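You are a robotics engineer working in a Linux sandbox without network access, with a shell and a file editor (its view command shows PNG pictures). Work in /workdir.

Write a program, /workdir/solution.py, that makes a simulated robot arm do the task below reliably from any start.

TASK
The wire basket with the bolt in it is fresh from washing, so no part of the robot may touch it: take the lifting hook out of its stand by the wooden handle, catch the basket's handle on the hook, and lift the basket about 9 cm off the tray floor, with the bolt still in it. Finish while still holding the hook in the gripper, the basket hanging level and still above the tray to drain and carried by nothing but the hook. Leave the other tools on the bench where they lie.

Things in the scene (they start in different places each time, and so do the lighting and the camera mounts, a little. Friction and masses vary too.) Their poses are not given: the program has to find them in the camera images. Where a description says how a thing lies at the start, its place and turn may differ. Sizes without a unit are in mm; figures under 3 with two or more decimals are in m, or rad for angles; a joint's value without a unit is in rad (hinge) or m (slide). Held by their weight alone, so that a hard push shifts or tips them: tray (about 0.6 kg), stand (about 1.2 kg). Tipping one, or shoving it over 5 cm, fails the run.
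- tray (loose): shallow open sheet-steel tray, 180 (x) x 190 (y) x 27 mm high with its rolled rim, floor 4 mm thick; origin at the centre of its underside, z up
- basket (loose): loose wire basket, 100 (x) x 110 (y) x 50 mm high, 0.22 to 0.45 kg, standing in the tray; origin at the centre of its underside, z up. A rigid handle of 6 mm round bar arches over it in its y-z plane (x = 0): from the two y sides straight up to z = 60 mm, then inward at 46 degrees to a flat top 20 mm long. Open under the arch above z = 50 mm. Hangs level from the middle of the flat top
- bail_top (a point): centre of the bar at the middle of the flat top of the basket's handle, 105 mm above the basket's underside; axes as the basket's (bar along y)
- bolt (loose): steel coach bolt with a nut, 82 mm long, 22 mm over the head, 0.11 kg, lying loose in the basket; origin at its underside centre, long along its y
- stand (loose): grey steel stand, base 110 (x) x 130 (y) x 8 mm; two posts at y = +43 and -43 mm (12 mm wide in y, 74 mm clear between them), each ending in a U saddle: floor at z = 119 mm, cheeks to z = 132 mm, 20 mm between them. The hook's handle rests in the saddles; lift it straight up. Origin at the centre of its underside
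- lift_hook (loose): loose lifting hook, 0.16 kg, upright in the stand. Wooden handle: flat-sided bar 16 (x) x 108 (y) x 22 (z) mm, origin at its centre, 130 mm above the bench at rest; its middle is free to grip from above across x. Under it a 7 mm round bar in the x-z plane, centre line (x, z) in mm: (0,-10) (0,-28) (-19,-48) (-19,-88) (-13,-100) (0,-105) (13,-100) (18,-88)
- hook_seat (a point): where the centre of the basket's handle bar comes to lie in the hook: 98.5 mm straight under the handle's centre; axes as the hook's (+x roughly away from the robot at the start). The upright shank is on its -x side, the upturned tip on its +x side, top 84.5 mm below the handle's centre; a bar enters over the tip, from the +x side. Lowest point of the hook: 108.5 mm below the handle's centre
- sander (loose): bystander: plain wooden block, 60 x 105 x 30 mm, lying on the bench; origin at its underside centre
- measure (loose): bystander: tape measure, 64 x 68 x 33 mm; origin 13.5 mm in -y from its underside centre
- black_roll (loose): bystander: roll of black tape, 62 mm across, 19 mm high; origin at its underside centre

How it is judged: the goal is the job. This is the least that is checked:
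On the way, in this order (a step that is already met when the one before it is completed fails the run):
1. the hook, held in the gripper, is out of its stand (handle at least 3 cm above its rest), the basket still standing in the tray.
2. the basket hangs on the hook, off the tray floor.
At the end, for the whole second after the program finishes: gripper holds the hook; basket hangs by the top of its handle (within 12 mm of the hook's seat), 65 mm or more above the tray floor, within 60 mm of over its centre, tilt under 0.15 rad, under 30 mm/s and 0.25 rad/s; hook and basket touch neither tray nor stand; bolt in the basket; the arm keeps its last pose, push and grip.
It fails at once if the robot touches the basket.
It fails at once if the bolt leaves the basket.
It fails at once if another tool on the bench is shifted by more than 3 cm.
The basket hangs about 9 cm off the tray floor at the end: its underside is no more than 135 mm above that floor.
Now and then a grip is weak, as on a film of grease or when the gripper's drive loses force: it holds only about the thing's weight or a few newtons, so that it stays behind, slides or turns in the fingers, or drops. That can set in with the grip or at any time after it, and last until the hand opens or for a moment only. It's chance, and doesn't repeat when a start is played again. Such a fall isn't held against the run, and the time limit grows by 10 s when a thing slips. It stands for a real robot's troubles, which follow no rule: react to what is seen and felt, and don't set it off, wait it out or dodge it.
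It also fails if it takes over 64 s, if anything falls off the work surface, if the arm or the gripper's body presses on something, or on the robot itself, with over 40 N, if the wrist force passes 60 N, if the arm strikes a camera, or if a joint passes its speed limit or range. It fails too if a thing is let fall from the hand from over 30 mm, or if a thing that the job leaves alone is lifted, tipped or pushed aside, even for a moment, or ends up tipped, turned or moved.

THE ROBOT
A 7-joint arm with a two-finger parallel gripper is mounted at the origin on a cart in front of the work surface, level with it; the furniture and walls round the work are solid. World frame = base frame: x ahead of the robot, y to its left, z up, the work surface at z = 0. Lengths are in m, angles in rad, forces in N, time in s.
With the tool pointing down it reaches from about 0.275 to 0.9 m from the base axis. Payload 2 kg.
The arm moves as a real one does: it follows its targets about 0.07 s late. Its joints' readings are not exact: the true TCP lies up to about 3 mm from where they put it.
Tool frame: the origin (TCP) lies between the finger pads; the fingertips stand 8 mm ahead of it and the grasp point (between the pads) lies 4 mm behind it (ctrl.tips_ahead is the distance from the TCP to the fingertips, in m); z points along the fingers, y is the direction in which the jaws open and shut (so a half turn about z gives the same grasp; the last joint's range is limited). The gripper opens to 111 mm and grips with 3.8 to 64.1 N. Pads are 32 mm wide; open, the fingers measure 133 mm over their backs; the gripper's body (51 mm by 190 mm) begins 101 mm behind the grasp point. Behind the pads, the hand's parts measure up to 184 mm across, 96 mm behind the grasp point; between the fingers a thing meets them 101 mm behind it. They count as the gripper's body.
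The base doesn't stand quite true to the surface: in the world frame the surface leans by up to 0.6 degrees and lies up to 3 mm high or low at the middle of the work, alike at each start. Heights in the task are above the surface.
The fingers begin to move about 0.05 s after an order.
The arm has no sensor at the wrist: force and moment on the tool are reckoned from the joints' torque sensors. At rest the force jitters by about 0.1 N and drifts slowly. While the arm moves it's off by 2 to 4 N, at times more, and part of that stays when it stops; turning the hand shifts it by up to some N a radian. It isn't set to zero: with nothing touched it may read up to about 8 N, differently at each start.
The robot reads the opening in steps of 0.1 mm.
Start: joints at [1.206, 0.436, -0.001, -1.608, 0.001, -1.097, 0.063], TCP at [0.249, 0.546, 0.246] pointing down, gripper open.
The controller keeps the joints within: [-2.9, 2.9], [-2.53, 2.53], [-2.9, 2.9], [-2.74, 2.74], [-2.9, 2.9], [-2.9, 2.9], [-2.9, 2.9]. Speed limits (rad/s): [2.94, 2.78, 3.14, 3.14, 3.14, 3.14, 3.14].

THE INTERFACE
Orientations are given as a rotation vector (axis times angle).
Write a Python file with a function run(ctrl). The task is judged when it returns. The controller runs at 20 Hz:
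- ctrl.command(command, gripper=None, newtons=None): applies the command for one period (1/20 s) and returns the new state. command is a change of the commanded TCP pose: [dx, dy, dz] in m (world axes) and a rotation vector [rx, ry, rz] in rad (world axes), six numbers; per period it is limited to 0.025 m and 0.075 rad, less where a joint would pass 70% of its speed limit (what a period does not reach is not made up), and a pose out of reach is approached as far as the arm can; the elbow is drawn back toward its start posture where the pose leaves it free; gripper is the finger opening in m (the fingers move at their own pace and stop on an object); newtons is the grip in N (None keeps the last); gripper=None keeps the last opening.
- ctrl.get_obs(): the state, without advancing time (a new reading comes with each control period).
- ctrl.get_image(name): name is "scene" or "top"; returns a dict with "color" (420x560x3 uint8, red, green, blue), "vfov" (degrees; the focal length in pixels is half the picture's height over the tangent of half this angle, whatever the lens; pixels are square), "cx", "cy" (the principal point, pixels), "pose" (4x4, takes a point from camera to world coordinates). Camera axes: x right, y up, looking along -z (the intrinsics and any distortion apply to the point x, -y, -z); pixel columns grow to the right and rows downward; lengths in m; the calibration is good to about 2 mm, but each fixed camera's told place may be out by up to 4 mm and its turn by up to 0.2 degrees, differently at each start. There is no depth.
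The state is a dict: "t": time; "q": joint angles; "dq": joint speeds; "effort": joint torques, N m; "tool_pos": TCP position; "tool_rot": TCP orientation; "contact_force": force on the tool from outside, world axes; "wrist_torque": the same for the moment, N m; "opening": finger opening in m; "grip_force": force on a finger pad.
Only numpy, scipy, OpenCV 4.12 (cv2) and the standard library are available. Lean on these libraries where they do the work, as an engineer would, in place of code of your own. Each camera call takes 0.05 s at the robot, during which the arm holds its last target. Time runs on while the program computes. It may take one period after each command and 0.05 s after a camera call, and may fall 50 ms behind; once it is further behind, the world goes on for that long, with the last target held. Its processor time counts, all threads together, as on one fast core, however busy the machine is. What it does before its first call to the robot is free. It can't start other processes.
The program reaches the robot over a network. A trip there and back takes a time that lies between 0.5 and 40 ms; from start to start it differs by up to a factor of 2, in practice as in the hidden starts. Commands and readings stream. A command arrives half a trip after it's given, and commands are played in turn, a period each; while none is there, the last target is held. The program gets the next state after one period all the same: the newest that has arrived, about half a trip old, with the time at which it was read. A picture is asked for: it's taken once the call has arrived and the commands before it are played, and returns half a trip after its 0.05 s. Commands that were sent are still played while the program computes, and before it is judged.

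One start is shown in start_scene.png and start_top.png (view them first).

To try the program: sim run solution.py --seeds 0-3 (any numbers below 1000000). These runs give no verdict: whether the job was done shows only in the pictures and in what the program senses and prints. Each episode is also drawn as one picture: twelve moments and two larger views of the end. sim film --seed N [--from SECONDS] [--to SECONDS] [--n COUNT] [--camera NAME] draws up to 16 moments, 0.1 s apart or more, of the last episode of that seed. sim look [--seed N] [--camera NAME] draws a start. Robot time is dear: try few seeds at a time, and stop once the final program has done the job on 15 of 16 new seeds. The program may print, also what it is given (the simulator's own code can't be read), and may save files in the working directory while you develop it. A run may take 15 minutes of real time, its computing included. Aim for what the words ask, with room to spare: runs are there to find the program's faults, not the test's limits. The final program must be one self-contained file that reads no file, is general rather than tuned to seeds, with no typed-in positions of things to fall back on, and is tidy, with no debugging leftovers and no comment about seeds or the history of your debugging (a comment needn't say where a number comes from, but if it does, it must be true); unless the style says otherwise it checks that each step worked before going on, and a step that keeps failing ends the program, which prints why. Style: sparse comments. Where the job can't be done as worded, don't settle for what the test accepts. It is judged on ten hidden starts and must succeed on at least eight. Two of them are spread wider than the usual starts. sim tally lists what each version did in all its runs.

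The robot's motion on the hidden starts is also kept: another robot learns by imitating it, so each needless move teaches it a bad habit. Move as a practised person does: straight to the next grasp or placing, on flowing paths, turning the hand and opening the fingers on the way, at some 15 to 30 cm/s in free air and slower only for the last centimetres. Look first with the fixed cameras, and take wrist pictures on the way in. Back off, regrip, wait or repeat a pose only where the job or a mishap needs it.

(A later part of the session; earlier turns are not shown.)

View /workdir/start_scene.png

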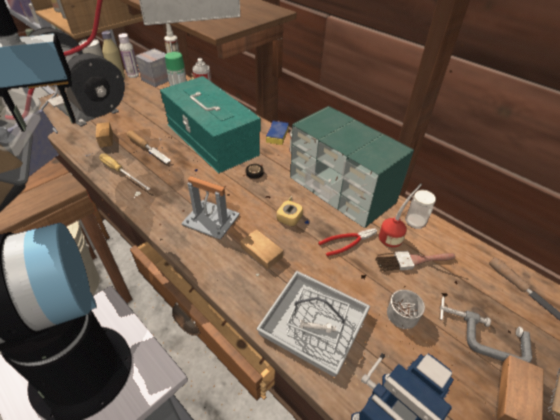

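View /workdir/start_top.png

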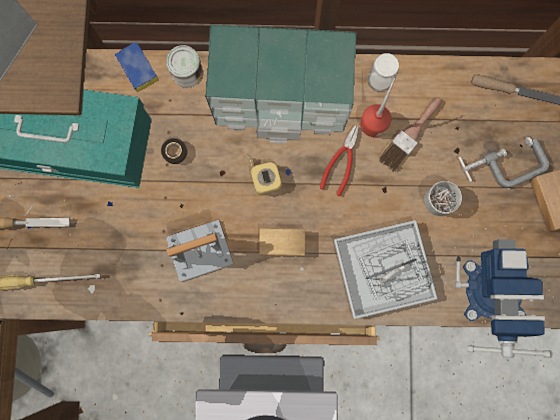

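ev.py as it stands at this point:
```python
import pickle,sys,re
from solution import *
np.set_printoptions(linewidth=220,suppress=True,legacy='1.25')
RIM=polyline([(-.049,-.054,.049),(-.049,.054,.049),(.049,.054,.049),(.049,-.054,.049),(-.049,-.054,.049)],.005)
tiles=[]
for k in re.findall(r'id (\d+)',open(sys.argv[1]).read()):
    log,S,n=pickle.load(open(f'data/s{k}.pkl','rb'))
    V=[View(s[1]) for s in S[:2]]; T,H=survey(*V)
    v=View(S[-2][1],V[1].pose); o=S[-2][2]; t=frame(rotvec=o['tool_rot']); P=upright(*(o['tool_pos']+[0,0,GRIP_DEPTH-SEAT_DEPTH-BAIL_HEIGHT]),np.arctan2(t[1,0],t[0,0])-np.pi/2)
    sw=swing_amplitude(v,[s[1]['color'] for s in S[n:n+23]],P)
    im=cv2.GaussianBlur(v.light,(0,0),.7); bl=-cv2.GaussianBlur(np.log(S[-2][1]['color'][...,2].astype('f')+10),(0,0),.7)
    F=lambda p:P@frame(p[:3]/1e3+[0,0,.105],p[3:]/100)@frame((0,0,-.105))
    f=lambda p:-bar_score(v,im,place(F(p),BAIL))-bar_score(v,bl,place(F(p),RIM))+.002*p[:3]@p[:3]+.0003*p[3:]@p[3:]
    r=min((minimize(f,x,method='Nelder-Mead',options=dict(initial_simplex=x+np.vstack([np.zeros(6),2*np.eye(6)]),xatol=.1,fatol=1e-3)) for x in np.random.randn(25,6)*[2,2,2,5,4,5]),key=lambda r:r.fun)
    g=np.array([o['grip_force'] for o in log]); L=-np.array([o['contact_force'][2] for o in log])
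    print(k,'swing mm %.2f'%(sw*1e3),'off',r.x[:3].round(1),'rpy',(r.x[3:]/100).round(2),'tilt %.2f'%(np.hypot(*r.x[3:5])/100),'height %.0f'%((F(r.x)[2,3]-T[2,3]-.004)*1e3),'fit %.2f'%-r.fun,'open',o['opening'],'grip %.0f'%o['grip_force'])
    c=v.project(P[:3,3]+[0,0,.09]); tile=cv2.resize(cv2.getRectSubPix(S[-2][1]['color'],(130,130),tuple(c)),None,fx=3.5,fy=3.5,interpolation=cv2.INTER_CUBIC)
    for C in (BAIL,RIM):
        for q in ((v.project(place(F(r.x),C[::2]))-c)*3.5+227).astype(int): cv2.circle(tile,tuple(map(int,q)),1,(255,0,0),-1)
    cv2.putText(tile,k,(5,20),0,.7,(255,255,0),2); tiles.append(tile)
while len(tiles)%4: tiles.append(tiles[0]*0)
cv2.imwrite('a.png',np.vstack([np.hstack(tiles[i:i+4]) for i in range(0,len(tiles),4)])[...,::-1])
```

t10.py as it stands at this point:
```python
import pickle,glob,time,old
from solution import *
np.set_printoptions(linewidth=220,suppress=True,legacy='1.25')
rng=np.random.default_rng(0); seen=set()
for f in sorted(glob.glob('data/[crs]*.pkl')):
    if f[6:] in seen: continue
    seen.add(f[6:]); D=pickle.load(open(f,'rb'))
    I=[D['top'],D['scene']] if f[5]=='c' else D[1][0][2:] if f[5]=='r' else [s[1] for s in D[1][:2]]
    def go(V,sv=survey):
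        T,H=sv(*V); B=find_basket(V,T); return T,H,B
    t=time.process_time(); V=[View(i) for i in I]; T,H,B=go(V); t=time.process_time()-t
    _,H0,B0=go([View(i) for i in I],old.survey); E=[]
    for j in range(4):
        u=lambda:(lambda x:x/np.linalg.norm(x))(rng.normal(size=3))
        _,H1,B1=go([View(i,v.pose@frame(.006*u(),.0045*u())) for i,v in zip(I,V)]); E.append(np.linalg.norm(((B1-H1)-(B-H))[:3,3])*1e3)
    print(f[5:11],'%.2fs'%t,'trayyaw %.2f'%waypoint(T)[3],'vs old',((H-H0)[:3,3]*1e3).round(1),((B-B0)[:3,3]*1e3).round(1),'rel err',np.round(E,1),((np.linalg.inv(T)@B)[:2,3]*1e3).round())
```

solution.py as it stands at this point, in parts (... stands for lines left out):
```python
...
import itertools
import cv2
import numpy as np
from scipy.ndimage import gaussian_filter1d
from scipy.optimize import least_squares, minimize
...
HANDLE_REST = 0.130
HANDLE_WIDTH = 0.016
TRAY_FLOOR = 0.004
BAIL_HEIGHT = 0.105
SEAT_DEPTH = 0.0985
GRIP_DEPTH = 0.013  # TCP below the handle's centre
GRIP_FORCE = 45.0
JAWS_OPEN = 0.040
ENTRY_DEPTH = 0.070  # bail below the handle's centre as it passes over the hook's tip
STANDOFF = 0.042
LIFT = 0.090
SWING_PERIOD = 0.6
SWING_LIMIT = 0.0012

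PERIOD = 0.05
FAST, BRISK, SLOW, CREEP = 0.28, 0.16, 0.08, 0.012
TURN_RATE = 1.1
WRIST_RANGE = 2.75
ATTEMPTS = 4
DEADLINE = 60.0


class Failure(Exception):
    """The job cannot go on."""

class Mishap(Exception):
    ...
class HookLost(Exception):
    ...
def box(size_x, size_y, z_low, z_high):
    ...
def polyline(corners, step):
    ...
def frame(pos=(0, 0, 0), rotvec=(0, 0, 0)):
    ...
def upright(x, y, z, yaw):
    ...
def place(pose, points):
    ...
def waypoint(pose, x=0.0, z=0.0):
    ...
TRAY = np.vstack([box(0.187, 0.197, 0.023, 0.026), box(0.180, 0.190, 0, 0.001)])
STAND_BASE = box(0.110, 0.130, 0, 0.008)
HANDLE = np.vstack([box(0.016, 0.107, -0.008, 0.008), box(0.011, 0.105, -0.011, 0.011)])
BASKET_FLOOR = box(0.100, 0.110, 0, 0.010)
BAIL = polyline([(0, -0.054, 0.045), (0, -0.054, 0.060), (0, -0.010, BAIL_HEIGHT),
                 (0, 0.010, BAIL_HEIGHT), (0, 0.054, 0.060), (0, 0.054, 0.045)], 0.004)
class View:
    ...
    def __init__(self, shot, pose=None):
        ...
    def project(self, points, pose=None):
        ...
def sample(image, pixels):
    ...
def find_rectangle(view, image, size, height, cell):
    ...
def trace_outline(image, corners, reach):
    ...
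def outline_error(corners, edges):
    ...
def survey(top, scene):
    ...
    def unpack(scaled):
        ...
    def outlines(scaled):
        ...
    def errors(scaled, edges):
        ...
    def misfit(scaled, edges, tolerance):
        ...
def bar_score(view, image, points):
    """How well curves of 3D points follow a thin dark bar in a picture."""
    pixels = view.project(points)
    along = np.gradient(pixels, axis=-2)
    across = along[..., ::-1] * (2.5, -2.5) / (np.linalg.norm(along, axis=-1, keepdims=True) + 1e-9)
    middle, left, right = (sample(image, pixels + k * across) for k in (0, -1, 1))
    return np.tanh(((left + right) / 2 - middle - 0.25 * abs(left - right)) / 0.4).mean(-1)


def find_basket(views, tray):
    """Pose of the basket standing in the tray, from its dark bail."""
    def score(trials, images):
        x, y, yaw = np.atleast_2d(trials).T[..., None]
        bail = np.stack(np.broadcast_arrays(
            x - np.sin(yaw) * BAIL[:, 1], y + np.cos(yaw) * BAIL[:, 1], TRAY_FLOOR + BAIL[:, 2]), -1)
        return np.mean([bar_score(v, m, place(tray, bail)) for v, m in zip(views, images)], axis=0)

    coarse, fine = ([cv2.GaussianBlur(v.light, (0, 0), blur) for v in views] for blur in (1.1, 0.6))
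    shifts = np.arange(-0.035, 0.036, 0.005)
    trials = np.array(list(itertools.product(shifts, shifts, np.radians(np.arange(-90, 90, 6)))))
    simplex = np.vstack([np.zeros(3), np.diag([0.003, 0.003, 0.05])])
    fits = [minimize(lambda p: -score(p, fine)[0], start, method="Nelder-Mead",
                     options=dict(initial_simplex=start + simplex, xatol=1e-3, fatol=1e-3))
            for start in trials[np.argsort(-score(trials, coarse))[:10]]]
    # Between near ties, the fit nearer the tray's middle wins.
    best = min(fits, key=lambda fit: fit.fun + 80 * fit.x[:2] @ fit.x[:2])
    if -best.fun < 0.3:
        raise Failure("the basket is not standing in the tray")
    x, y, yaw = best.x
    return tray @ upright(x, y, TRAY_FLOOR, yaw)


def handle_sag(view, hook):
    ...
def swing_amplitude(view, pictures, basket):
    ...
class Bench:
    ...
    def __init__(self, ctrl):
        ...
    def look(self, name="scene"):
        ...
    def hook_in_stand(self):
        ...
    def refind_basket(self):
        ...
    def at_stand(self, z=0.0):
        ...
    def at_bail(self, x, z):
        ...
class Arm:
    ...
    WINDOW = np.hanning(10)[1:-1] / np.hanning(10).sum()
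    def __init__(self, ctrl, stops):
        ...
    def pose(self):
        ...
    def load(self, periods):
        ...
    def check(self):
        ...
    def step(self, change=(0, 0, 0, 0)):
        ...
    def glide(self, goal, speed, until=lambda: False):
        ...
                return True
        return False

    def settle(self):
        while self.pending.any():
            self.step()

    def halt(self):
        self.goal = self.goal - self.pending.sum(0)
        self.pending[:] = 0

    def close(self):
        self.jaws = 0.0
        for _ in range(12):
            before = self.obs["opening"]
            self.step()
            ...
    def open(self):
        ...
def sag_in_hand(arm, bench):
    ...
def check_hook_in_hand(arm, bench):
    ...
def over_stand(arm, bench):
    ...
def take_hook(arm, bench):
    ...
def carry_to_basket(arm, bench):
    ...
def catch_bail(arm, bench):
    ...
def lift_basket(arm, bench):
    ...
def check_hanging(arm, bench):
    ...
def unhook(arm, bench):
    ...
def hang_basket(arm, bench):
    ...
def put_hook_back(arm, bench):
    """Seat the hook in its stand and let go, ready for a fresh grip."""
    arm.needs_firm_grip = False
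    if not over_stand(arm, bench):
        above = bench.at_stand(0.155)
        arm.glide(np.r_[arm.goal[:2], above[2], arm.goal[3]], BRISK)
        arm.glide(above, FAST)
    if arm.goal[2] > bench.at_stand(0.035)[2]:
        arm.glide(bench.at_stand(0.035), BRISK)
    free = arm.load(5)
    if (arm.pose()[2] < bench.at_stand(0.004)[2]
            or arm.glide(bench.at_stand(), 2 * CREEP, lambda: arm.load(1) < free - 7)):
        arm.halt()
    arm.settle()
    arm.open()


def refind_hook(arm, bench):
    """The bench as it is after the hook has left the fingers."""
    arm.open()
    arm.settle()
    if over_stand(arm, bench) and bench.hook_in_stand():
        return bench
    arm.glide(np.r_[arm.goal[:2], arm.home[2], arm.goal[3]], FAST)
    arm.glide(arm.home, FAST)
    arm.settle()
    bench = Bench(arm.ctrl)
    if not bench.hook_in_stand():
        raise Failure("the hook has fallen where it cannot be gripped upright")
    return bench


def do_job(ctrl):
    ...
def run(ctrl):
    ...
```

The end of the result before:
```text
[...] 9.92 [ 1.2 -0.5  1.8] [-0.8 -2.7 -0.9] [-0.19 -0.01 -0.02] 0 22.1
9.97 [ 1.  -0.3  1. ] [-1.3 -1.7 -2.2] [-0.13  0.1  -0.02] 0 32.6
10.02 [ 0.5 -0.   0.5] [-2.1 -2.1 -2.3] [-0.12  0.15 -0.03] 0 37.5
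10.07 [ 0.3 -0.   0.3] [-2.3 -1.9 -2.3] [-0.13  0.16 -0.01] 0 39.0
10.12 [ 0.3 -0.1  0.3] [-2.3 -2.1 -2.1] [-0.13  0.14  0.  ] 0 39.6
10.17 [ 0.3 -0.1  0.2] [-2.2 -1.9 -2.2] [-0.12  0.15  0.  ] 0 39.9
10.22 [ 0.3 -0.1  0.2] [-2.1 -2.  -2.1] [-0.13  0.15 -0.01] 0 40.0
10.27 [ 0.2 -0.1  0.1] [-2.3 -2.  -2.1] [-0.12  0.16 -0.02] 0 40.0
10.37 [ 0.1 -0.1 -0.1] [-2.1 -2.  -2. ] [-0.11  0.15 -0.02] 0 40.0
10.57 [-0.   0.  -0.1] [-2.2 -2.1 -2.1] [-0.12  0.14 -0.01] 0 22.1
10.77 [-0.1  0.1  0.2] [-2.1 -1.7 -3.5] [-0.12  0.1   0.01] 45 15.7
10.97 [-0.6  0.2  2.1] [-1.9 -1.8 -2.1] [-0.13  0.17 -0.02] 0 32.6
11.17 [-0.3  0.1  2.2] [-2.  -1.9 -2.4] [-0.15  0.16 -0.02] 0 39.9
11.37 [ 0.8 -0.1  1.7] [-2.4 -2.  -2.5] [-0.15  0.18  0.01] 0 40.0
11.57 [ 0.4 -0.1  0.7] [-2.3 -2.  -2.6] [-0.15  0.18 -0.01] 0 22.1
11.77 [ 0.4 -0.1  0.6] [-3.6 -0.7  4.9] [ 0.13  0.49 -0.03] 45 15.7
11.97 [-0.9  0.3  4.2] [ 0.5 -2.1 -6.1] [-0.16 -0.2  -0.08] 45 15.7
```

```bash
cd /workdir; python3 - <<'E'
s=open('solution.py').read()
def rep(a,b):
    global s
    assert a in s,a
    s=s.replace(a,b)
rep('''    def halt(self):
        self.goal = self.goal - self.pending.sum(0)
        self.pending[:] = 0
''','''    def halt(self, recoil=0.0):
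        """Drop the motion still to come; the next step rises by `recoil` at once."""
        self.goal = self.goal - self.pending.sum(0) + (0, 0, recoil, 0)
        self.pending[:] = 0
        self.pending[0, 2] = recoil
''')
a=s.index("    if arm.goal[2] > bench.at_stand(0.035)"); b=s.index("def refind_hook")
s=s[:a]+'''    if arm.goal[2] > bench.at_stand(0.035)[2]:
        arm.glide(bench.at_stand(0.035), BRISK)
    between_cheeks = bench.at_stand(0.005)
    free = arm.load(5)
    if arm.pose()[2] < between_cheeks[2]:
        arm.halt()
    else:
        arm.glide(bench.at_stand(), CREEP, lambda: arm.load(1) < free - 5 or arm.pose()[2] < between_cheeks[2])
        arm.halt(recoil=0.002)
    arm.open()


'''+s[b:]
rep("ATTEMPTS = 4","ATTEMPTS = 6")
open('solution.py','w').write(s)
E
cat > flt2.py <<'E'
_Bench=Bench
class Bench(_Bench):
    def __init__(s,c): super().__init__(c); c.b=s
def take_hook(arm,bench,_t=take_hook):
    s=arm.ctrl
    if s.state==0:
        s.state=1; r=bench.rest; bench.rest=r@frame((0,0,.011 if r[1,3]>0 else .02)); _t(arm,bench); bench.rest=r; raise Mishap('injected')
    _t(arm,bench)
EXTRA=2
E
cat solution.py wrap.py flt2.py > dev3.py; sim run dev3.py --seeds 0-2 | grep -v 'drawn\|printed'
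```

```text
seed 0: ran (16.43 s, 0.38 s of it while the program computed)
  peaks (forces smoothed over 0.04 s; joint_speed as a share of its limit): {'wrist_N': 19.4, 'joint_speed': 0.35}
    Putting the hook back: injected.
    sag -3 0.90; sag -2 0.98; sag -2 0.98; sag -4 0.99; swing 1.26; The basket hangs still on the hook.
    id 83049 t 15.0
seed 1: ran (16.55 s, 0.39 s of it while the program computed)
  peaks (forces smoothed over 0.04 s; joint_speed as a share of its limit): {'wrist_N': 21.51, 'joint_speed': 0.29}
    Putting the hook back: injected.
    sag -4 0.95; sag -0 0.85; sag -0 0.88; sag -0 0.82; swing 0.88; The basket hangs still on the hook.
    id 5678 t 15.1
seed 2: ran (16.03 s, 0.39 s of it while the program computed)
  peaks (forces smoothed over 0.04 s; joint_speed as a share of its limit): {'wrist_N': 11.77, 'joint_speed': 0.24}
    Putting the hook back: injected.
    sag -1 0.97; sag -0 0.99; sag -0 0.99; sag -2 0.99; swing 1.11; The basket hangs still on the hook.
    id 49664 t 14.6
3 run
```

```bash
cd /workdir; (sim run solution.py --seeds 300-307; sim run solution.py --seeds 308-315) > o2.txt; grep -v 'drawn\|printed' o2.txt | sed 's/peaks (.*limit)//'; python3 -c "
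import cv2,re,numpy as np
T=[cv2.imread(p)[675:1060,700:1160] for p in re.findall(r'/workdir/pics/\S+',open('o2.txt').read())]
cv2.imwrite('b.png',np.vstack([np.hstack(T[i:i+4]) for i in range(0,16,4)]))"; sim tally | tail -2
```

View /workdir/b.png

```text
seed 300: ran (11.62 s, 0.35 s of it while the program computed)
  : {'wrist_N': 5.72, 'joint_speed': 0.27}
    The basket hangs still on the hook.
seed 301: ran (13.3 s, 0.35 s of it while the program computed)
  : {'wrist_N': 5.27, 'joint_speed': 0.35}
    The basket hangs still on the hook.
seed 302: ran (12.68 s, 0.32 s of it while the program computed)
  : {'wrist_N': 7.35, 'joint_speed': 0.27}
    The basket hangs still on the hook.
seed 303: ran (11.89 s, 0.35 s of it while the program computed)
  : {'wrist_N': 6.56, 'joint_speed': 0.31}
    The basket hangs still on the hook.
seed 304: ran (13.98 s, 0.32 s of it while the program computed)
  : {'wrist_N': 5.75, 'joint_speed': 0.28}
    The basket hangs still on the hook.
seed 305: ran (12.0 s, 0.36 s of it while the program computed)
  : {'wrist_N': 7.35, 'joint_speed': 0.25}
    The basket hangs still on the hook.
seed 306: ran (13.01 s, 0.31 s of it while the program computed)
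  : {'wrist_N': 10.9, 'joint_speed': 0.3}
    Putting the hook back: the grip is weak.
    The basket hangs still on the hook.
seed 307: ran (13.67 s, 0.33 s of it while the program computed)
  : {'wrist_N': 6.65, 'joint_speed': 0.32}
    The basket hangs still on the hook.
8 run
seed 308: ran (11.87 s, 0.38 s of it while the program computed)
  : {'wrist_N': 6.77, 'joint_speed': 0.31}
    The basket hangs still on the hook.
seed 309: ran (13.14 s, 0.34 s of it while the program computed)
  : {'wrist_N': 6.87, 'joint_speed': 0.33}
    The basket hangs still on the hook.
seed 310: ran (12.92 s, 0.38 s of it while the program computed)
  : {'wrist_N': 6.75, 'joint_speed': 0.29}
    The basket hangs still on the hook.
seed 311: ran (21.02 s, 0.33 s of it while the program computed)
  : {'wrist_N': 7.91, 'joint_speed': 0.22}
    Putting the hook back: the grip is weak.
    The basket hangs still on the hook.
seed 312: ran (13.02 s, 0.32 s of it while the program computed)
  : {'wrist_N': 5.4, 'joint_speed': 0.34}
    The basket hangs still on the hook.
seed 313: ran (27.47 s, 0.45 s of it while the program computed)
  : {'wrist_N': 7.36, 'joint_speed': 0.36}
    Putting the hook back: the basket's weight did not come onto the hook.
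    The basket hangs still on the hook.
seed 314: ran (11.52 s, 0.32 s of it while the program computed)
  : {'wrist_N': 5.94, 'joint_speed': 0.33}
    The basket hangs still on the hook.
seed 315: ran (12.33 s, 0.33 s of it while the program computed)
  : {'wrist_N': 6.12, 'joint_speed': 0.34}
    The basket hangs still on the hook.
8 run
version 12, dev3.py: 3 runs, on seeds 0-2; peak wrist force 22 N, highest fall 3 mm, largest shift of a thing to be left alone 0 mm
version 13, solution.py as it stands: 16 runs, on seeds 300-315; peak wrist force 11 N, highest fall 1 mm, largest shift of a thing to be left alone 0 mm
```

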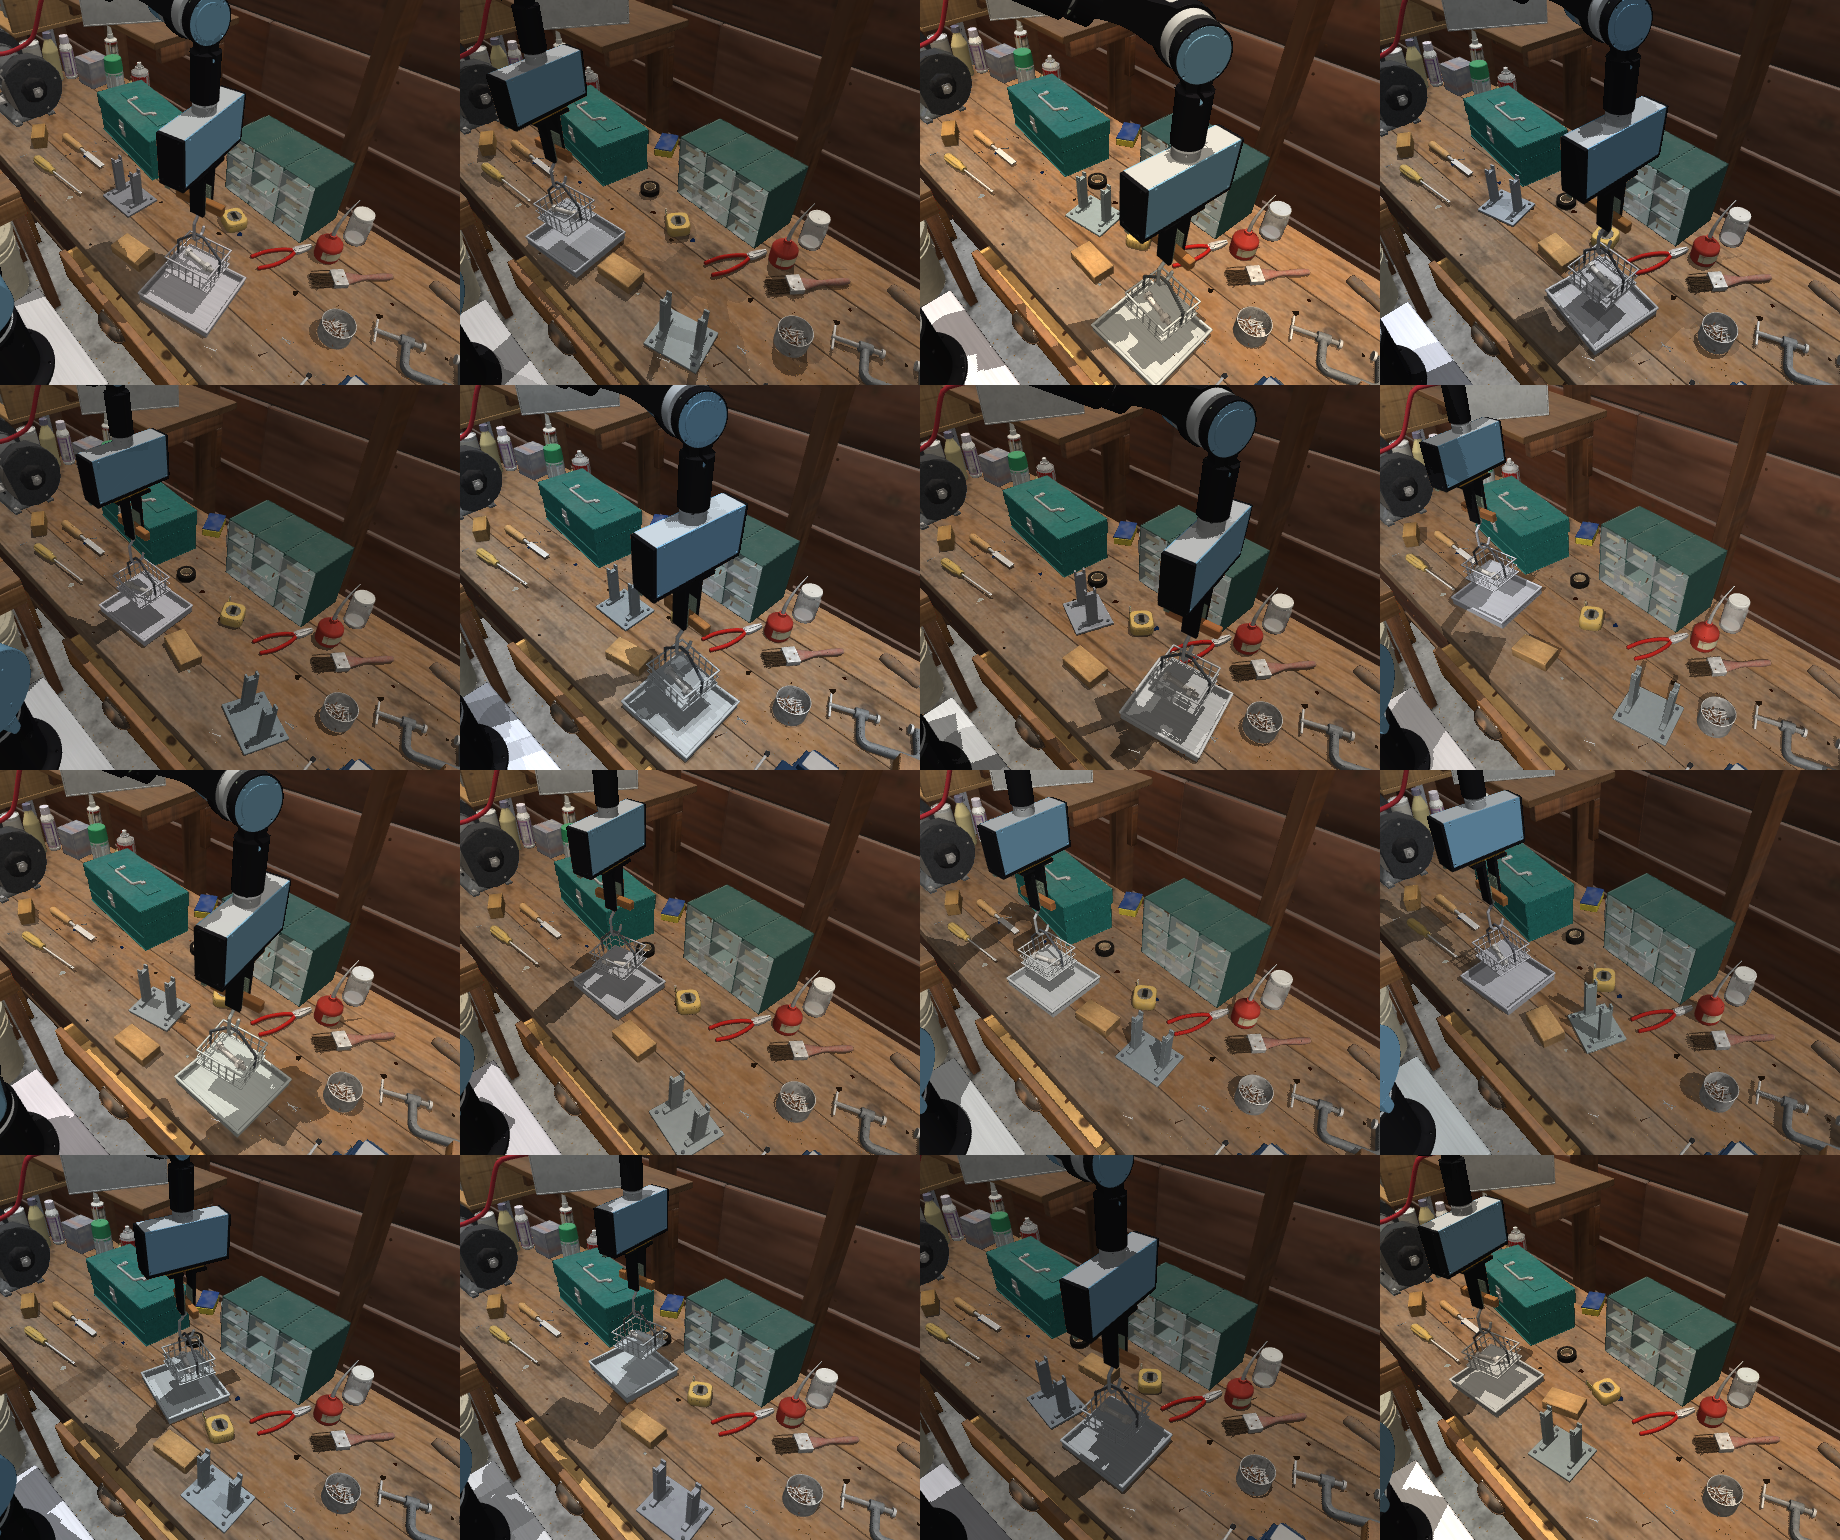

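```bash
cd /workdir; cat solution.py wrap.py > dev2.py; sim run dev2.py --seeds 313 | tee o.txt; python3 ev.py o.txt; cat > t11.py <<'E'
import pickle,re
from solution import *
np.set_printoptions(suppress=True,linewidth=200)
k=re.findall(r'id (\d+)',open('o.txt').read())[0]
log,S,n=pickle.load(open(f'data/s{k}.pkl','rb')); V=[View(s[1]) for s in S[:2]]; T,H=survey(*V); row=[]
for j in [j for j in range(n) if S[j][0]=='top']:
    W=[View(S[j+i][1],V[i].pose) for i in (0,1)]; B=find_basket(W,T); print(waypoint(B),waypoint(np.linalg.inv(T)@B))
    for i,v in enumerate(W):
        c=v.project(B[:3,3]+[0,0,.05]); im=cv2.resize(cv2.getRectSubPix(S[j+i][1]['color'],(100,100),tuple(c)),None,fx=4.5,fy=4.5,interpolation=cv2.INTER_CUBIC)
        cv2.polylines(im,[((v.project(place(B,BAIL))-c)*4.5+225).astype(np.int32)],False,(255,0,0)); row.append(im)
cv2.imwrite('b.png',np.hstack(row)[...,::-1])
for o in log[::2]:
    if S[2][2]['t']<o['t']<S[2][2]['t']+3: print(round(o['t'],2),(place(np.linalg.inv(B),o['tool_pos']+[0,0,GRIP_DEPTH-.2035])*1e3).round(1),o['contact_force'].round(1))
E
python3 t11.py
```

View /workdir/b.png

```text
seed 313: ran (29.89 s, 0.54 s of it while the program computed)
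  peaks (forces smoothed over 0.04 s; joint_speed as a share of its limit): {'wrist_N': 10.94, 'joint_speed': 0.36}
  printed:
    sag -3 0.98; sag -3 0.99; Putting the hook back: the basket's weight did not come onto the hook.
    Putting the hook back: the grip is weak.
    sag -1 0.97; sag 2 0.92; sag 2 0.92; sag -2 0.93; swing 0.32; The basket hangs still on the hook.
    id 72778 t 27.3
seed 313 drawn, picture: /workdir/pics/film_99_313.png
1 run
72778 swing mm 0.17 off [ 3.4 -2.3  0.1] rpy [-0.04  0.02 -0.01] tilt 0.04 height 91 fit 0.26 open 0.015738 grip 45
[ 0.60224867  0.16200081  0.00475658 -0.20465996] [ 0.00126529 -0.01544408  0.004      -0.14475198]
[0.62387248 0.1724486  0.00487929 0.18084667] [ 0.02222508 -0.00372025  0.004       0.24075486]
7.67 [-63.2   8.4 -20.5] [-1.1 -4.5 -5.5]
7.78 [-63.    8.4 -20.5] [-1.4 -4.4 -5.6]
7.88 [-61.1   7.8 -20.7] [-1.6 -3.9 -5.3]
7.97 [-56.8   5.9 -23.3] [-1.9 -3.6 -5.5]
8.07 [-50.6   3.8 -27.1] [-0.8 -3.2 -6. ]
8.18 [-44.1   1.  -28.9] [-2.6 -2.2 -7.1]
8.28 [-37.1  -2.  -28.9] [-1.8 -3.  -6.4]
8.38 [-30.1  -4.8 -28. ] [-1.1 -3.  -6.7]
8.47 [-25.6  -6.8 -26. ] [-0.7 -2.6 -6.3]
8.57 [-24.4  -7.6 -21.7] [-0.7 -2.  -5.7]
8.68 [-24.4  -7.4 -14.6] [-0.6 -3.6 -5.5]
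8.78 [-23.6  -7.   -6.7] [-0.4 -3.6 -5.4]
8.88 [-23.4  -6.7  -2. ] [-0.4 -3.  -5.3]
8.97 [-23.7  -6.6  -1. ] [-0.9 -2.9 -5.9]
9.07 [-24.2  -6.8  -0.8] [-1.1 -3.1 -6. ]
9.18 [-24.2  -7.   -0.1] [-1.1 -3.2 -6.3]
9.28 [-24.1  -7.    1.3] [-1.4 -3.2 -6.4]
9.38 [-24.   -7.    2.8] [-1.6 -3.1 -6.3]
9.47 [-24.   -7.    4.1] [-1.4 -3.  -6.4]
9.57 [-24.   -7.    5.3] [-1.3 -2.9 -6.8]
9.68 [-24.   -7.    6.5] [-1.3 -2.9 -6.9]
9.78 [-24.   -7.    7.7] [-1.  -2.7 -6.6]
9.88 [-24.   -7.    8.9] [-1.2 -2.7 -6.3]
9.97 [-24.   -7.   10.1] [-1.  -2.7 -6.2]
10.07 [-24.   -7.   11.2] [-1.  -2.5 -6.7]
10.18 [-24.   -7.   12.4] [-0.8 -2.5 -6.9]
10.28 [-24.   -7.   13.6] [-0.8 -2.9 -6.8]
10.38 [-24.   -7.   14.8] [-0.8 -2.6 -7. ]
10.47 [-23.9  -7.   15.8] [-0.6 -2.7 -6.9]
10.57 [-23.9  -7.   16.4] [-0.5 -2.8 -7.2]
```

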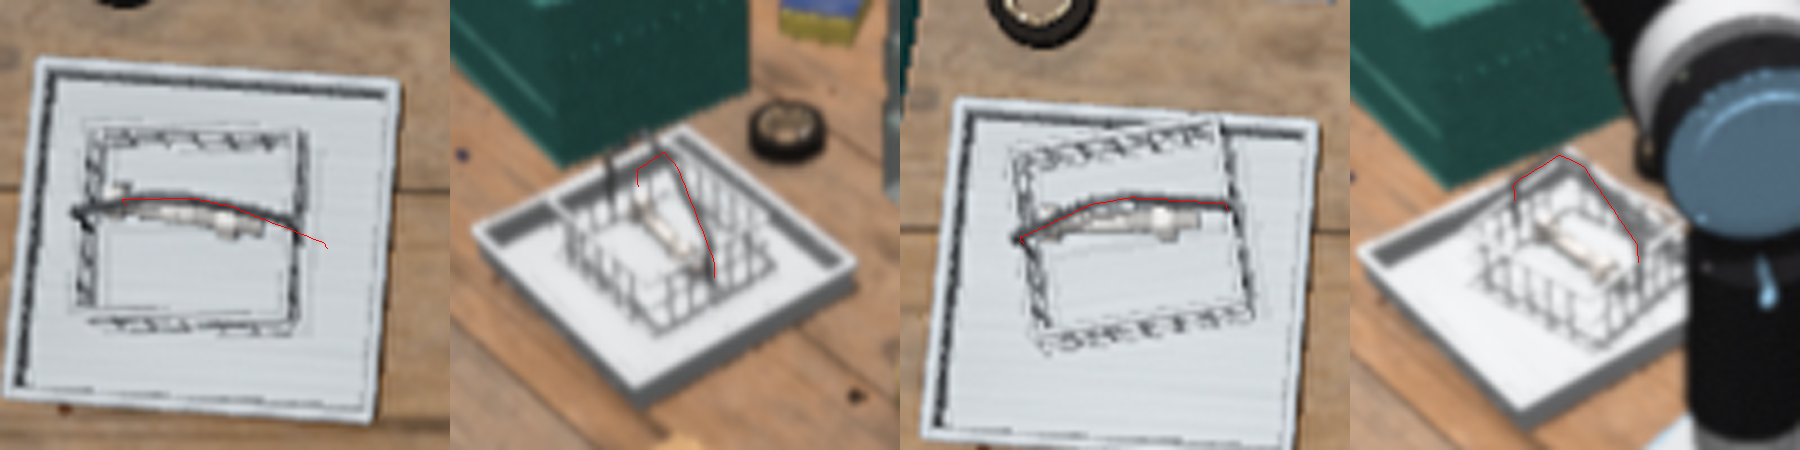

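```bash
cd /workdir; cp solution.py old.py; python3 - <<'E'
s=open('solution.py').read()
def rep(a,b):
    global s
    assert a in s,a
    s=s.replace(a,b)
rep('"""How well curves of 3D points follow a thin dark bar in a picture."""','"""How well each point of some 3D curves lies on a thin dark bar in a picture."""')
rep("/ 0.4).mean(-1)","/ 0.4)")
rep('''        return np.mean([bar_score(v, m, place(tray, bail)) for v, m in zip(views, images)], axis=0)
''','''        above, aside = (bar_score(v, m, place(tray, bail)) for v, m in zip(views, images))
        # From above the whole bail is in plain sight, so its worst stretch counts too.
        worst = np.min([part.mean(1) for part in np.array_split(above, 4, axis=1)], axis=0)
        return (above.mean(1) + aside.mean(1) + worst) / 3
''')
rep('''    simplex = np.vstack''','''    ranked = trials[np.argsort(-score(trials, coarse))]
    starts = ranked[np.sort(np.unique(ranked[:, 1], return_index=True)[1])[:10]]  # the best for each y
    simplex = np.vstack''')
rep("            for start in trials[np.argsort(-score(trials, coarse))[:10]]]","            for start in starts]")
rep("-best.fun < 0.3","-best.fun < 0.25")
open('solution.py','w').write(s)
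open('dbg.py','w').write(s.replace("    if -best.fun <","    print('best %.2f rival %.2f'%(-best.fun,max([-f.fun for f in fits if np.hypot(*(f.x-best.x)[:2])>.005]+[0])),end=' ')\n    if -best.fun <"))
E
cat > t12.py <<'E'
import pickle,glob,time,old
from dbg import *
np.set_printoptions(linewidth=220,suppress=True,legacy='1.25'); seen=set()
for f in sorted(glob.glob('data/[crs]*.pkl')):
    if f[6:] in seen: continue
    seen.add(f[6:]); D=pickle.load(open(f,'rb'))
    I=[D['top'],D['scene']] if f[5]=='c' else D[1][0][2:] if f[5]=='r' else [s[1] for s in D[1][:2]]
    V=[View(i) for i in I]; T,H=survey(*V); B=find_basket(V,T); B0=old.find_basket(V,T)
    print(f[5:11],((B-B0)[:2,3]*1e3).round(1),((np.linalg.inv(T)@B)[:2,3]*1e3).round())
E
OMP_NUM_THREADS=1 python3 t12.py
```

```text
best 0.79 rival 0.45 c23591 [0.3 0.8] [1. 8.]
best 0.90 rival 0.39 c23708 [0.1 0.1] [-2. -0.]
best 0.81 rival 0.42 c24077 [-0.3 -0.4] [-1. -4.]
best 0.75 rival 0.40 c46842 [-0.3 -0.8] [ -9. -10.]
best 0.90 rival 0.43 c4703. [ 0.  -0.2] [-9. -3.]
best 0.60 rival 0.43 c49664 [0.9 1.9] [3. 2.]
best 0.83 rival 0.39 c49788 [-0.2 -0. ] [-2. -7.]
best 0.83 rival 0.31 c5678. [-0.1  0.1] [-11.   5.]
best 0.77 rival 0.43 c60174 [-0.5  0.3] [11.  4.]
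best 0.85 rival 0.38 c81605 [ 0.1 -0. ] [ 3. -5.]
best 0.69 rival 0.55 c83049 [0.1 0.1] [10.  9.]
best 0.63 rival 0.35 c84636 [-0.3 -1.3] [10.  5.]
best 0.88 rival 0.55 r16497 [0.2 1. ] [  8. -12.]
best 0.80 rival 0.55 r486.p [-0.2 -0.1] [10. 10.]
best 0.83 rival 0.47 r49351 [0.1 0.8] [ 7. -8.]
best 0.76 rival 0.26 r61920 [0.1 0.6] [2. 6.]
best 0.81 rival 0.41 r79791 [0.2 0.2] [-12.  -9.]
best 0.80 rival 0.43 r85692 [-0.3 -0.2] [11.  4.]
best 0.76 rival 0.48 r99042 [ 0. -0.] [11. -6.]
best 0.76 rival 0.42 r99884 [-0.1  0.7] [9. 4.]
best 0.83 rival 0.33 s10514 [ 0. -0.] [ 9. -9.]
best 0.87 rival 0.28 s10804 [-0.1 -0.3] [-7.  7.]
best 0.84 rival 0.49 s15905 [-0.   0.2] [ 5. -4.]
best 0.79 rival 0.33 s17569 [-0.1 -0. ] [10. -4.]
best 0.73 rival 0.33 s20486 [0.4 0.4] [-8.  5.]
best 0.87 rival 0.53 s22113 [0.  0.5] [ 7. -6.]
best 0.92 rival 0.29 s26022 [-0.  0.] [ 3. -5.]
best 0.67 rival 0.50 s32015 [0.5 0.5] [-1. -4.]
best 0.83 rival 0.17 s33050 [ 0.4 -0.3] [2. 1.]
best 0.71 rival 0.32 s3546. [0.4 0.3] [7. 8.]
best 0.72 rival 0.46 s3991. [ 0.  -0.1] [-8. -0.]
best 0.81 rival 0.44 s47647 [-0.1  0. ] [-3.  8.]
best 0.76 rival 0.49 s52419 [0.1 0.5] [-7. -9.]
best 0.73 rival 0.43 s56604 [0.6 1.1] [-5.  2.]
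best 0.76 rival 0.44 s57206 [-0.   0.2] [-9.  1.]
best 0.84 rival 0.00 s57539 [0.2 0.5] [  8. -14.]
best 0.81 rival 0.31 s58219 [0.3 0.9] [-5. -7.]
best 0.62 rival 0.32 s60157 [-0.  -0.9] [-1.  3.]
best 0.88 rival 0.28 s63859 [-0.1 -0.2] [-2. -2.]
best 0.70 rival 0.37 s64334 [-0.1 -0.9] [9. 4.]
best 0.81 rival 0.39 s66443 [ 0.1 -0.1] [-10.   2.]
best 0.74 rival 0.30 s68949 [0.3 0.4] [3. 4.]
best 0.82 rival 0.46 s70073 [-0.1 -0.5] [ 7. -7.]
best 0.83 rival 0.40 s71498 [-0.2 -0.6] [ 8. -8.]
best 0.52 rival 0.39 s72778 [ 2.5 20.6] [3. 5.]
best 0.73 rival 0.31 s72917 [-0.2 -0.6] [ 2. -8.]
best 0.83 rival 0.40 s74175 [0.4 0.6] [10. -2.]
best 0.81 rival 0.43 s77726 [-0.2 -0.1] [12. -2.]
best 0.74 rival 0.46 s78737 [0.1 0.1] [12.  8.]
best 0.74 rival 0.46 s84273 [-0.2 -1. ] [-7.  5.]
best 0.77 rival 0.41 s84511 [-0.  -0.1] [-7.  8.]
best 0.79 rival 0.38 s86385 [0.2 1.3] [ 4. -7.]
best 0.84 rival 0.31 s91659 [-0.1 -0.6] [7. 4.]
best 0.87 rival 0.40 s97958 [-0.1 -0.1] [-5.  1.]
best 0.83 rival 0.20 s99596 [0.2 0.1] [-11.  11.]
```

```bash
cd /workdir; cat solution.py wrap.py > dev2.py; sim run dev2.py --seeds 313 | tee o.txt; python3 ev.py o.txt; (sim run solution.py --seeds 400-407; sim run solution.py --seeds 408-415) > o2.txt; grep -v 'drawn\|printed' o2.txt | sed 's/peaks (.*limit)//'; python3 -c "
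import cv2,re,numpy as np
T=[cv2.imread(p)[675:1060,700:1160] for p in re.findall(r'/workdir/pics/\S+',open('o2.txt').read())]
cv2.imwrite('b.png',np.vstack([np.hstack(T[i:i+4]) for i in range(0,16,4)]))"; sim tally | tail -1; grep -n 'print\|open(' solution.py; wc -l solution.py
```

View /workdir/b.png

```text
seed 313: ran (14.69 s, 0.41 s of it while the program computed)
  peaks (forces smoothed over 0.04 s; joint_speed as a share of its limit): {'wrist_N': 7.36, 'joint_speed': 0.36}
  printed:
    sag -3 0.99; sag -3 1.00; sag -2 0.99; sag -4 1.00; swing 0.56; The basket hangs still on the hook.
    id 72778 t 12.1
seed 313 drawn, picture: /workdir/pics/film_100_313.png
1 run
seed 400: ran (12.15 s, 0.35 s of it while the program computed)
  : {'wrist_N': 6.71, 'joint_speed': 0.24}
    The basket hangs still on the hook.
seed 401: ran (12.52 s, 0.33 s of it while the program computed)
  : {'wrist_N': 7.25, 'joint_speed': 0.33}
    The basket hangs still on the hook.
seed 402: ran (11.89 s, 0.35 s of it while the program computed)
  : {'wrist_N': 7.48, 'joint_speed': 0.3}
    The basket hangs still on the hook.
seed 403: ran (11.82 s, 0.33 s of it while the program computed)
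  : {'wrist_N': 6.79, 'joint_speed': 0.3}
    The basket hangs still on the hook.
seed 404: ran (12.39 s, 0.33 s of it while the program computed)
  : {'wrist_N': 7.45, 'joint_speed': 0.3}
    The basket hangs still on the hook.
seed 405: ran (11.98 s, 0.34 s of it while the program computed)
  : {'wrist_N': 6.48, 'joint_speed': 0.27}
    The basket hangs still on the hook.
seed 406: ran (13.0 s, 0.37 s of it while the program computed)
  : {'wrist_N': 6.79, 'joint_speed': 0.31}
    The basket hangs still on the hook.
seed 407: ran (14.96 s, 0.36 s of it while the program computed)
  : {'wrist_N': 5.97, 'joint_speed': 0.34}
    The basket hangs still on the hook.
8 run
seed 408: ran (12.85 s, 0.4 s of it while the program computed)
  : {'wrist_N': 6.87, 'joint_speed': 0.32}
    The basket hangs still on the hook.
seed 409: ran (13.96 s, 0.37 s of it while the program computed)
  : {'wrist_N': 6.22, 'joint_speed': 0.36}
    The basket hangs still on the hook.
seed 410: ran (12.96 s, 0.38 s of it while the program computed)
  : {'wrist_N': 7.36, 'joint_speed': 0.33}
    The basket hangs still on the hook.
seed 411: ran (13.33 s, 0.3 s of it while the program computed)
  : {'wrist_N': 7.3, 'joint_speed': 0.38}
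    The basket hangs still on the hook.
seed 412: ran (13.5 s, 0.35 s of it while the program computed)
  : {'wrist_N': 6.12, 'joint_speed': 0.25}
    The basket hangs still on the hook.
seed 413: ran (12.4 s, 0.38 s of it while the program computed)
  : {'wrist_N': 6.59, 'joint_speed': 0.23}
    The basket hangs still on the hook.
seed 414: ran (13.71 s, 0.42 s of it while the program computed)
  : {'wrist_N': 5.84, 'joint_speed': 0.28}
    The basket hangs still on the hook.
seed 415: ran (13.61 s, 0.36 s of it while the program computed)
  : {'wrist_N': 7.29, 'joint_speed': 0.34}
    The basket hangs still on the hook.
8 run
version 16, solution.py as it stands: 16 runs, on seeds 400-415; peak wrist force 8 N, highest fall 0 mm, largest shift of a thing to be left alone 0 mm
391:    def open(self):
512:    arm.open()
517:    arm.open()
541:                print(f"Putting the hook back: {mishap}.")
545:            print(f"Looking for the hook: {loss}.")
553:        print("The basket hangs still on the hook.")
555:        print(f"Stopped: {failure}.")
555 solution.py
Traceback (most recent call last):
  File "/workdir/ev.py", line 14, in <module>
    r=min((minimize(f,x,method='Nelder-Mead',options=dict(initial_simplex=x+np.vstack([np.zeros(6),2*np.eye(6)]),xatol=.1,fatol=1e-3)) for x in np.random.randn(25,6)*[2,2,2,5,4,5]),key=lambda r:r.fun)
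  File "/workdir/ev.py", line 14, in <genexpr>
    r=min((minimize(f,x,method='Nelder-Mead',options=dict(initial_simplex=x+np.vstack([np.zeros(6),2*np.eye(6)]),xatol=.1,fatol=1e-3)) for x in np.random.randn(25,6)*[2,2,2,5,4,5]),key=lambda r:r.fun)
           ~~~~~~~~^^^^^^^^^^^^^^^^^^^^^^^^^^^^^^^^^^^^^^^^^^^^^^^^^^^^^^^^^^^^^^^^^^^^^^^^^^^^^^^^^^^^^^^^^^^^^^^^^^^^^^^^^^^^^^^^^^^
  File "/workdir/ev.py", line 13, in <lambda>
    f=lambda p:-bar_score(v,im,place(F(p),BAIL))-bar_score(v,bl,place(F(p),RIM))+.002*p[:3]@p[:3]+.0003*p[3:]@p[3:]
               ~~~~~~~~~~~~~~~~~~~~~~~~~~~~~~~~~^~~~~~~~~~~~~~~~~~~~~~~~~~~~~~~~
ValueError: operands could not be broadcast together with shapes (45,) (84,)
```

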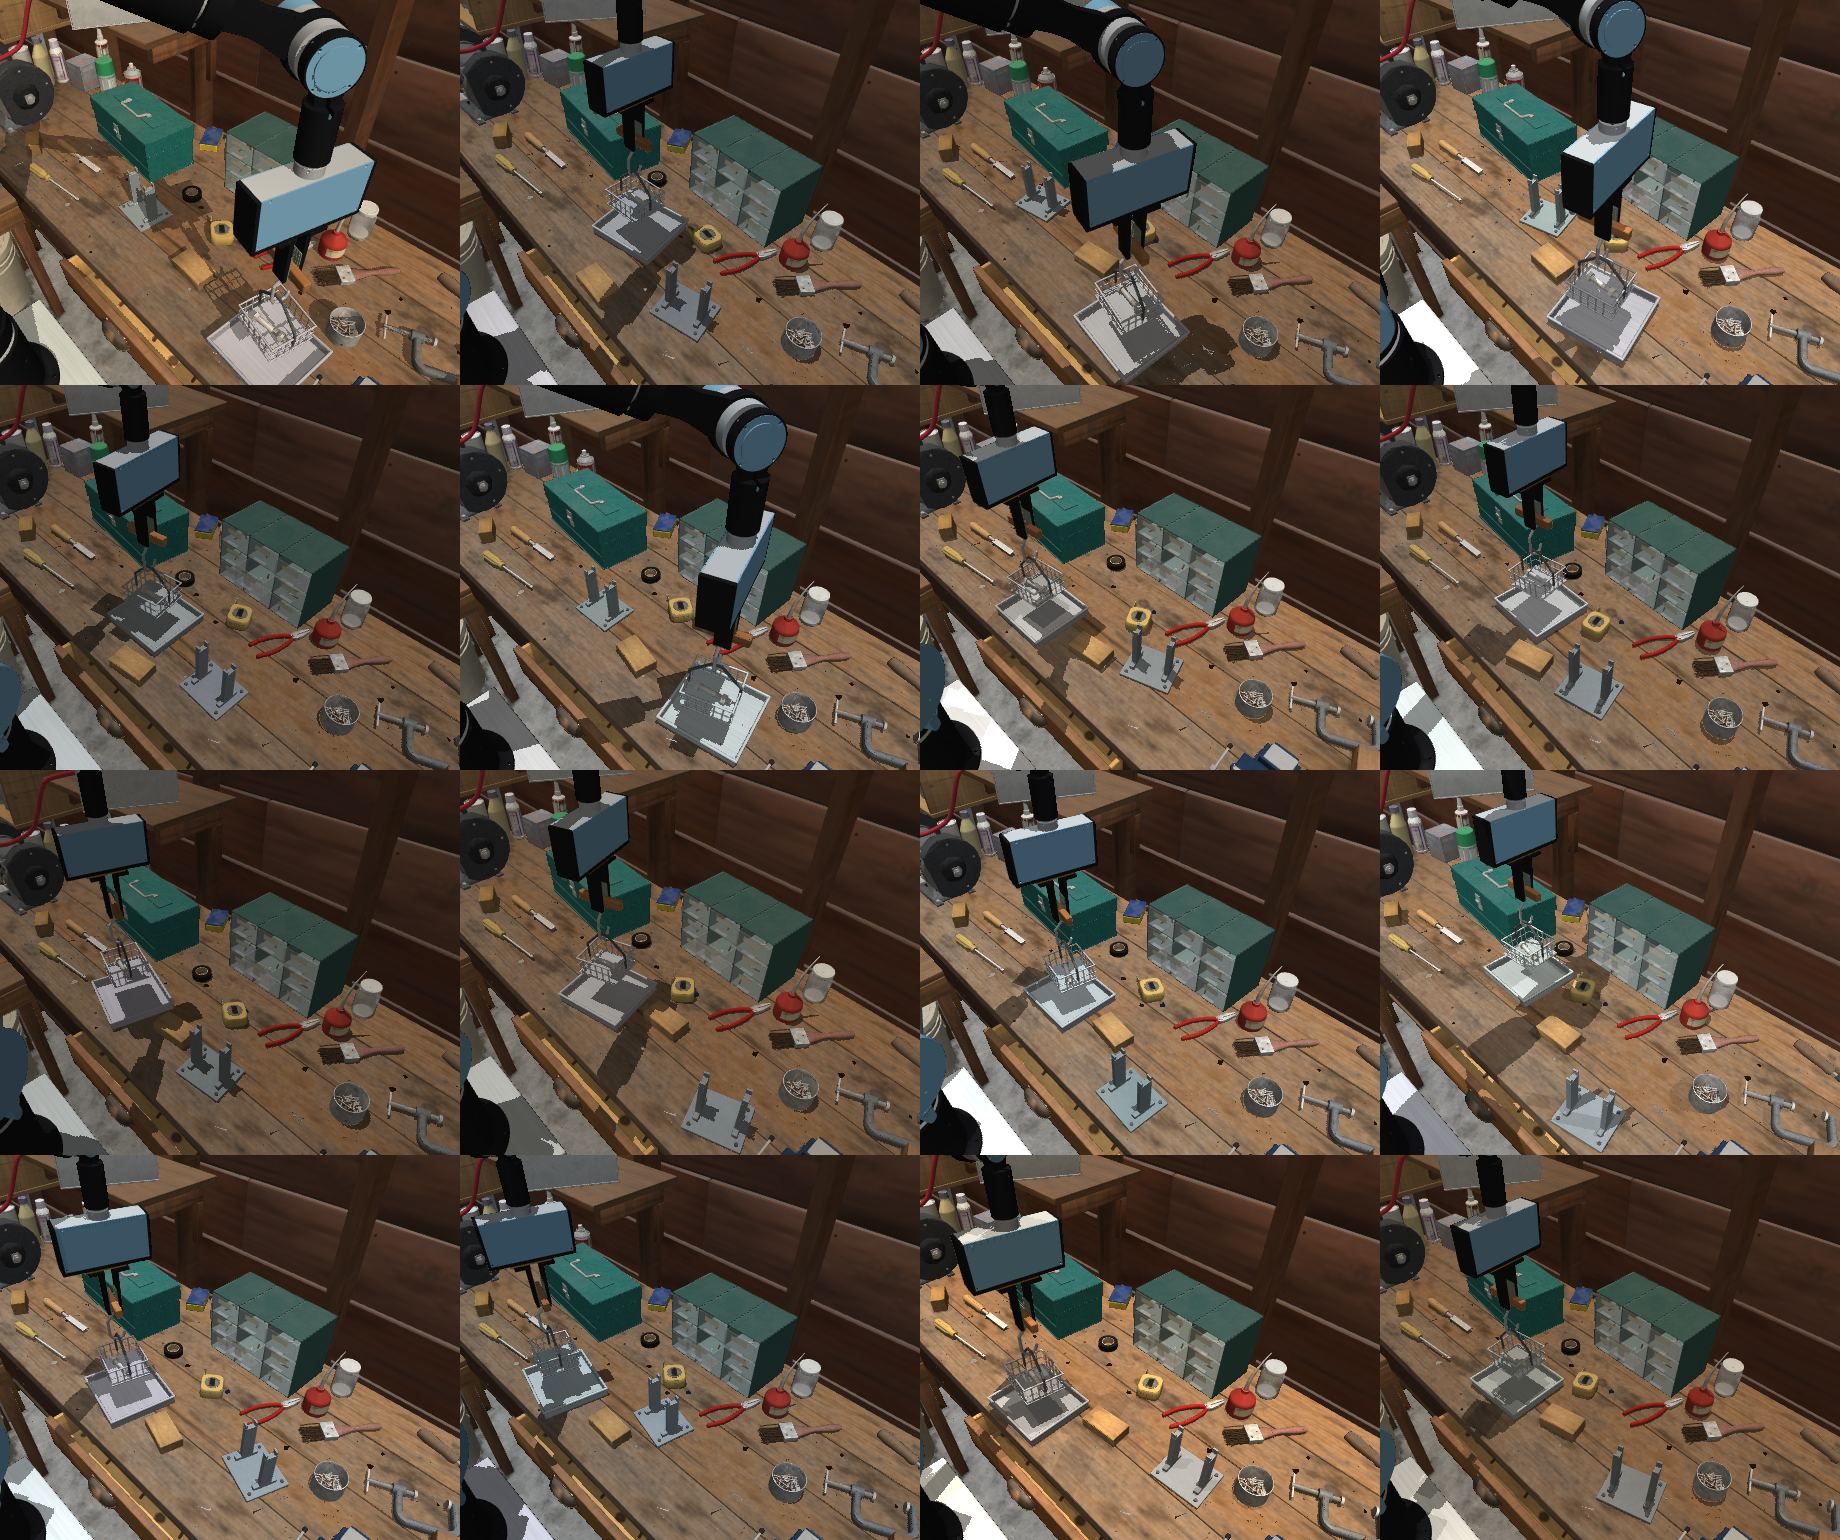

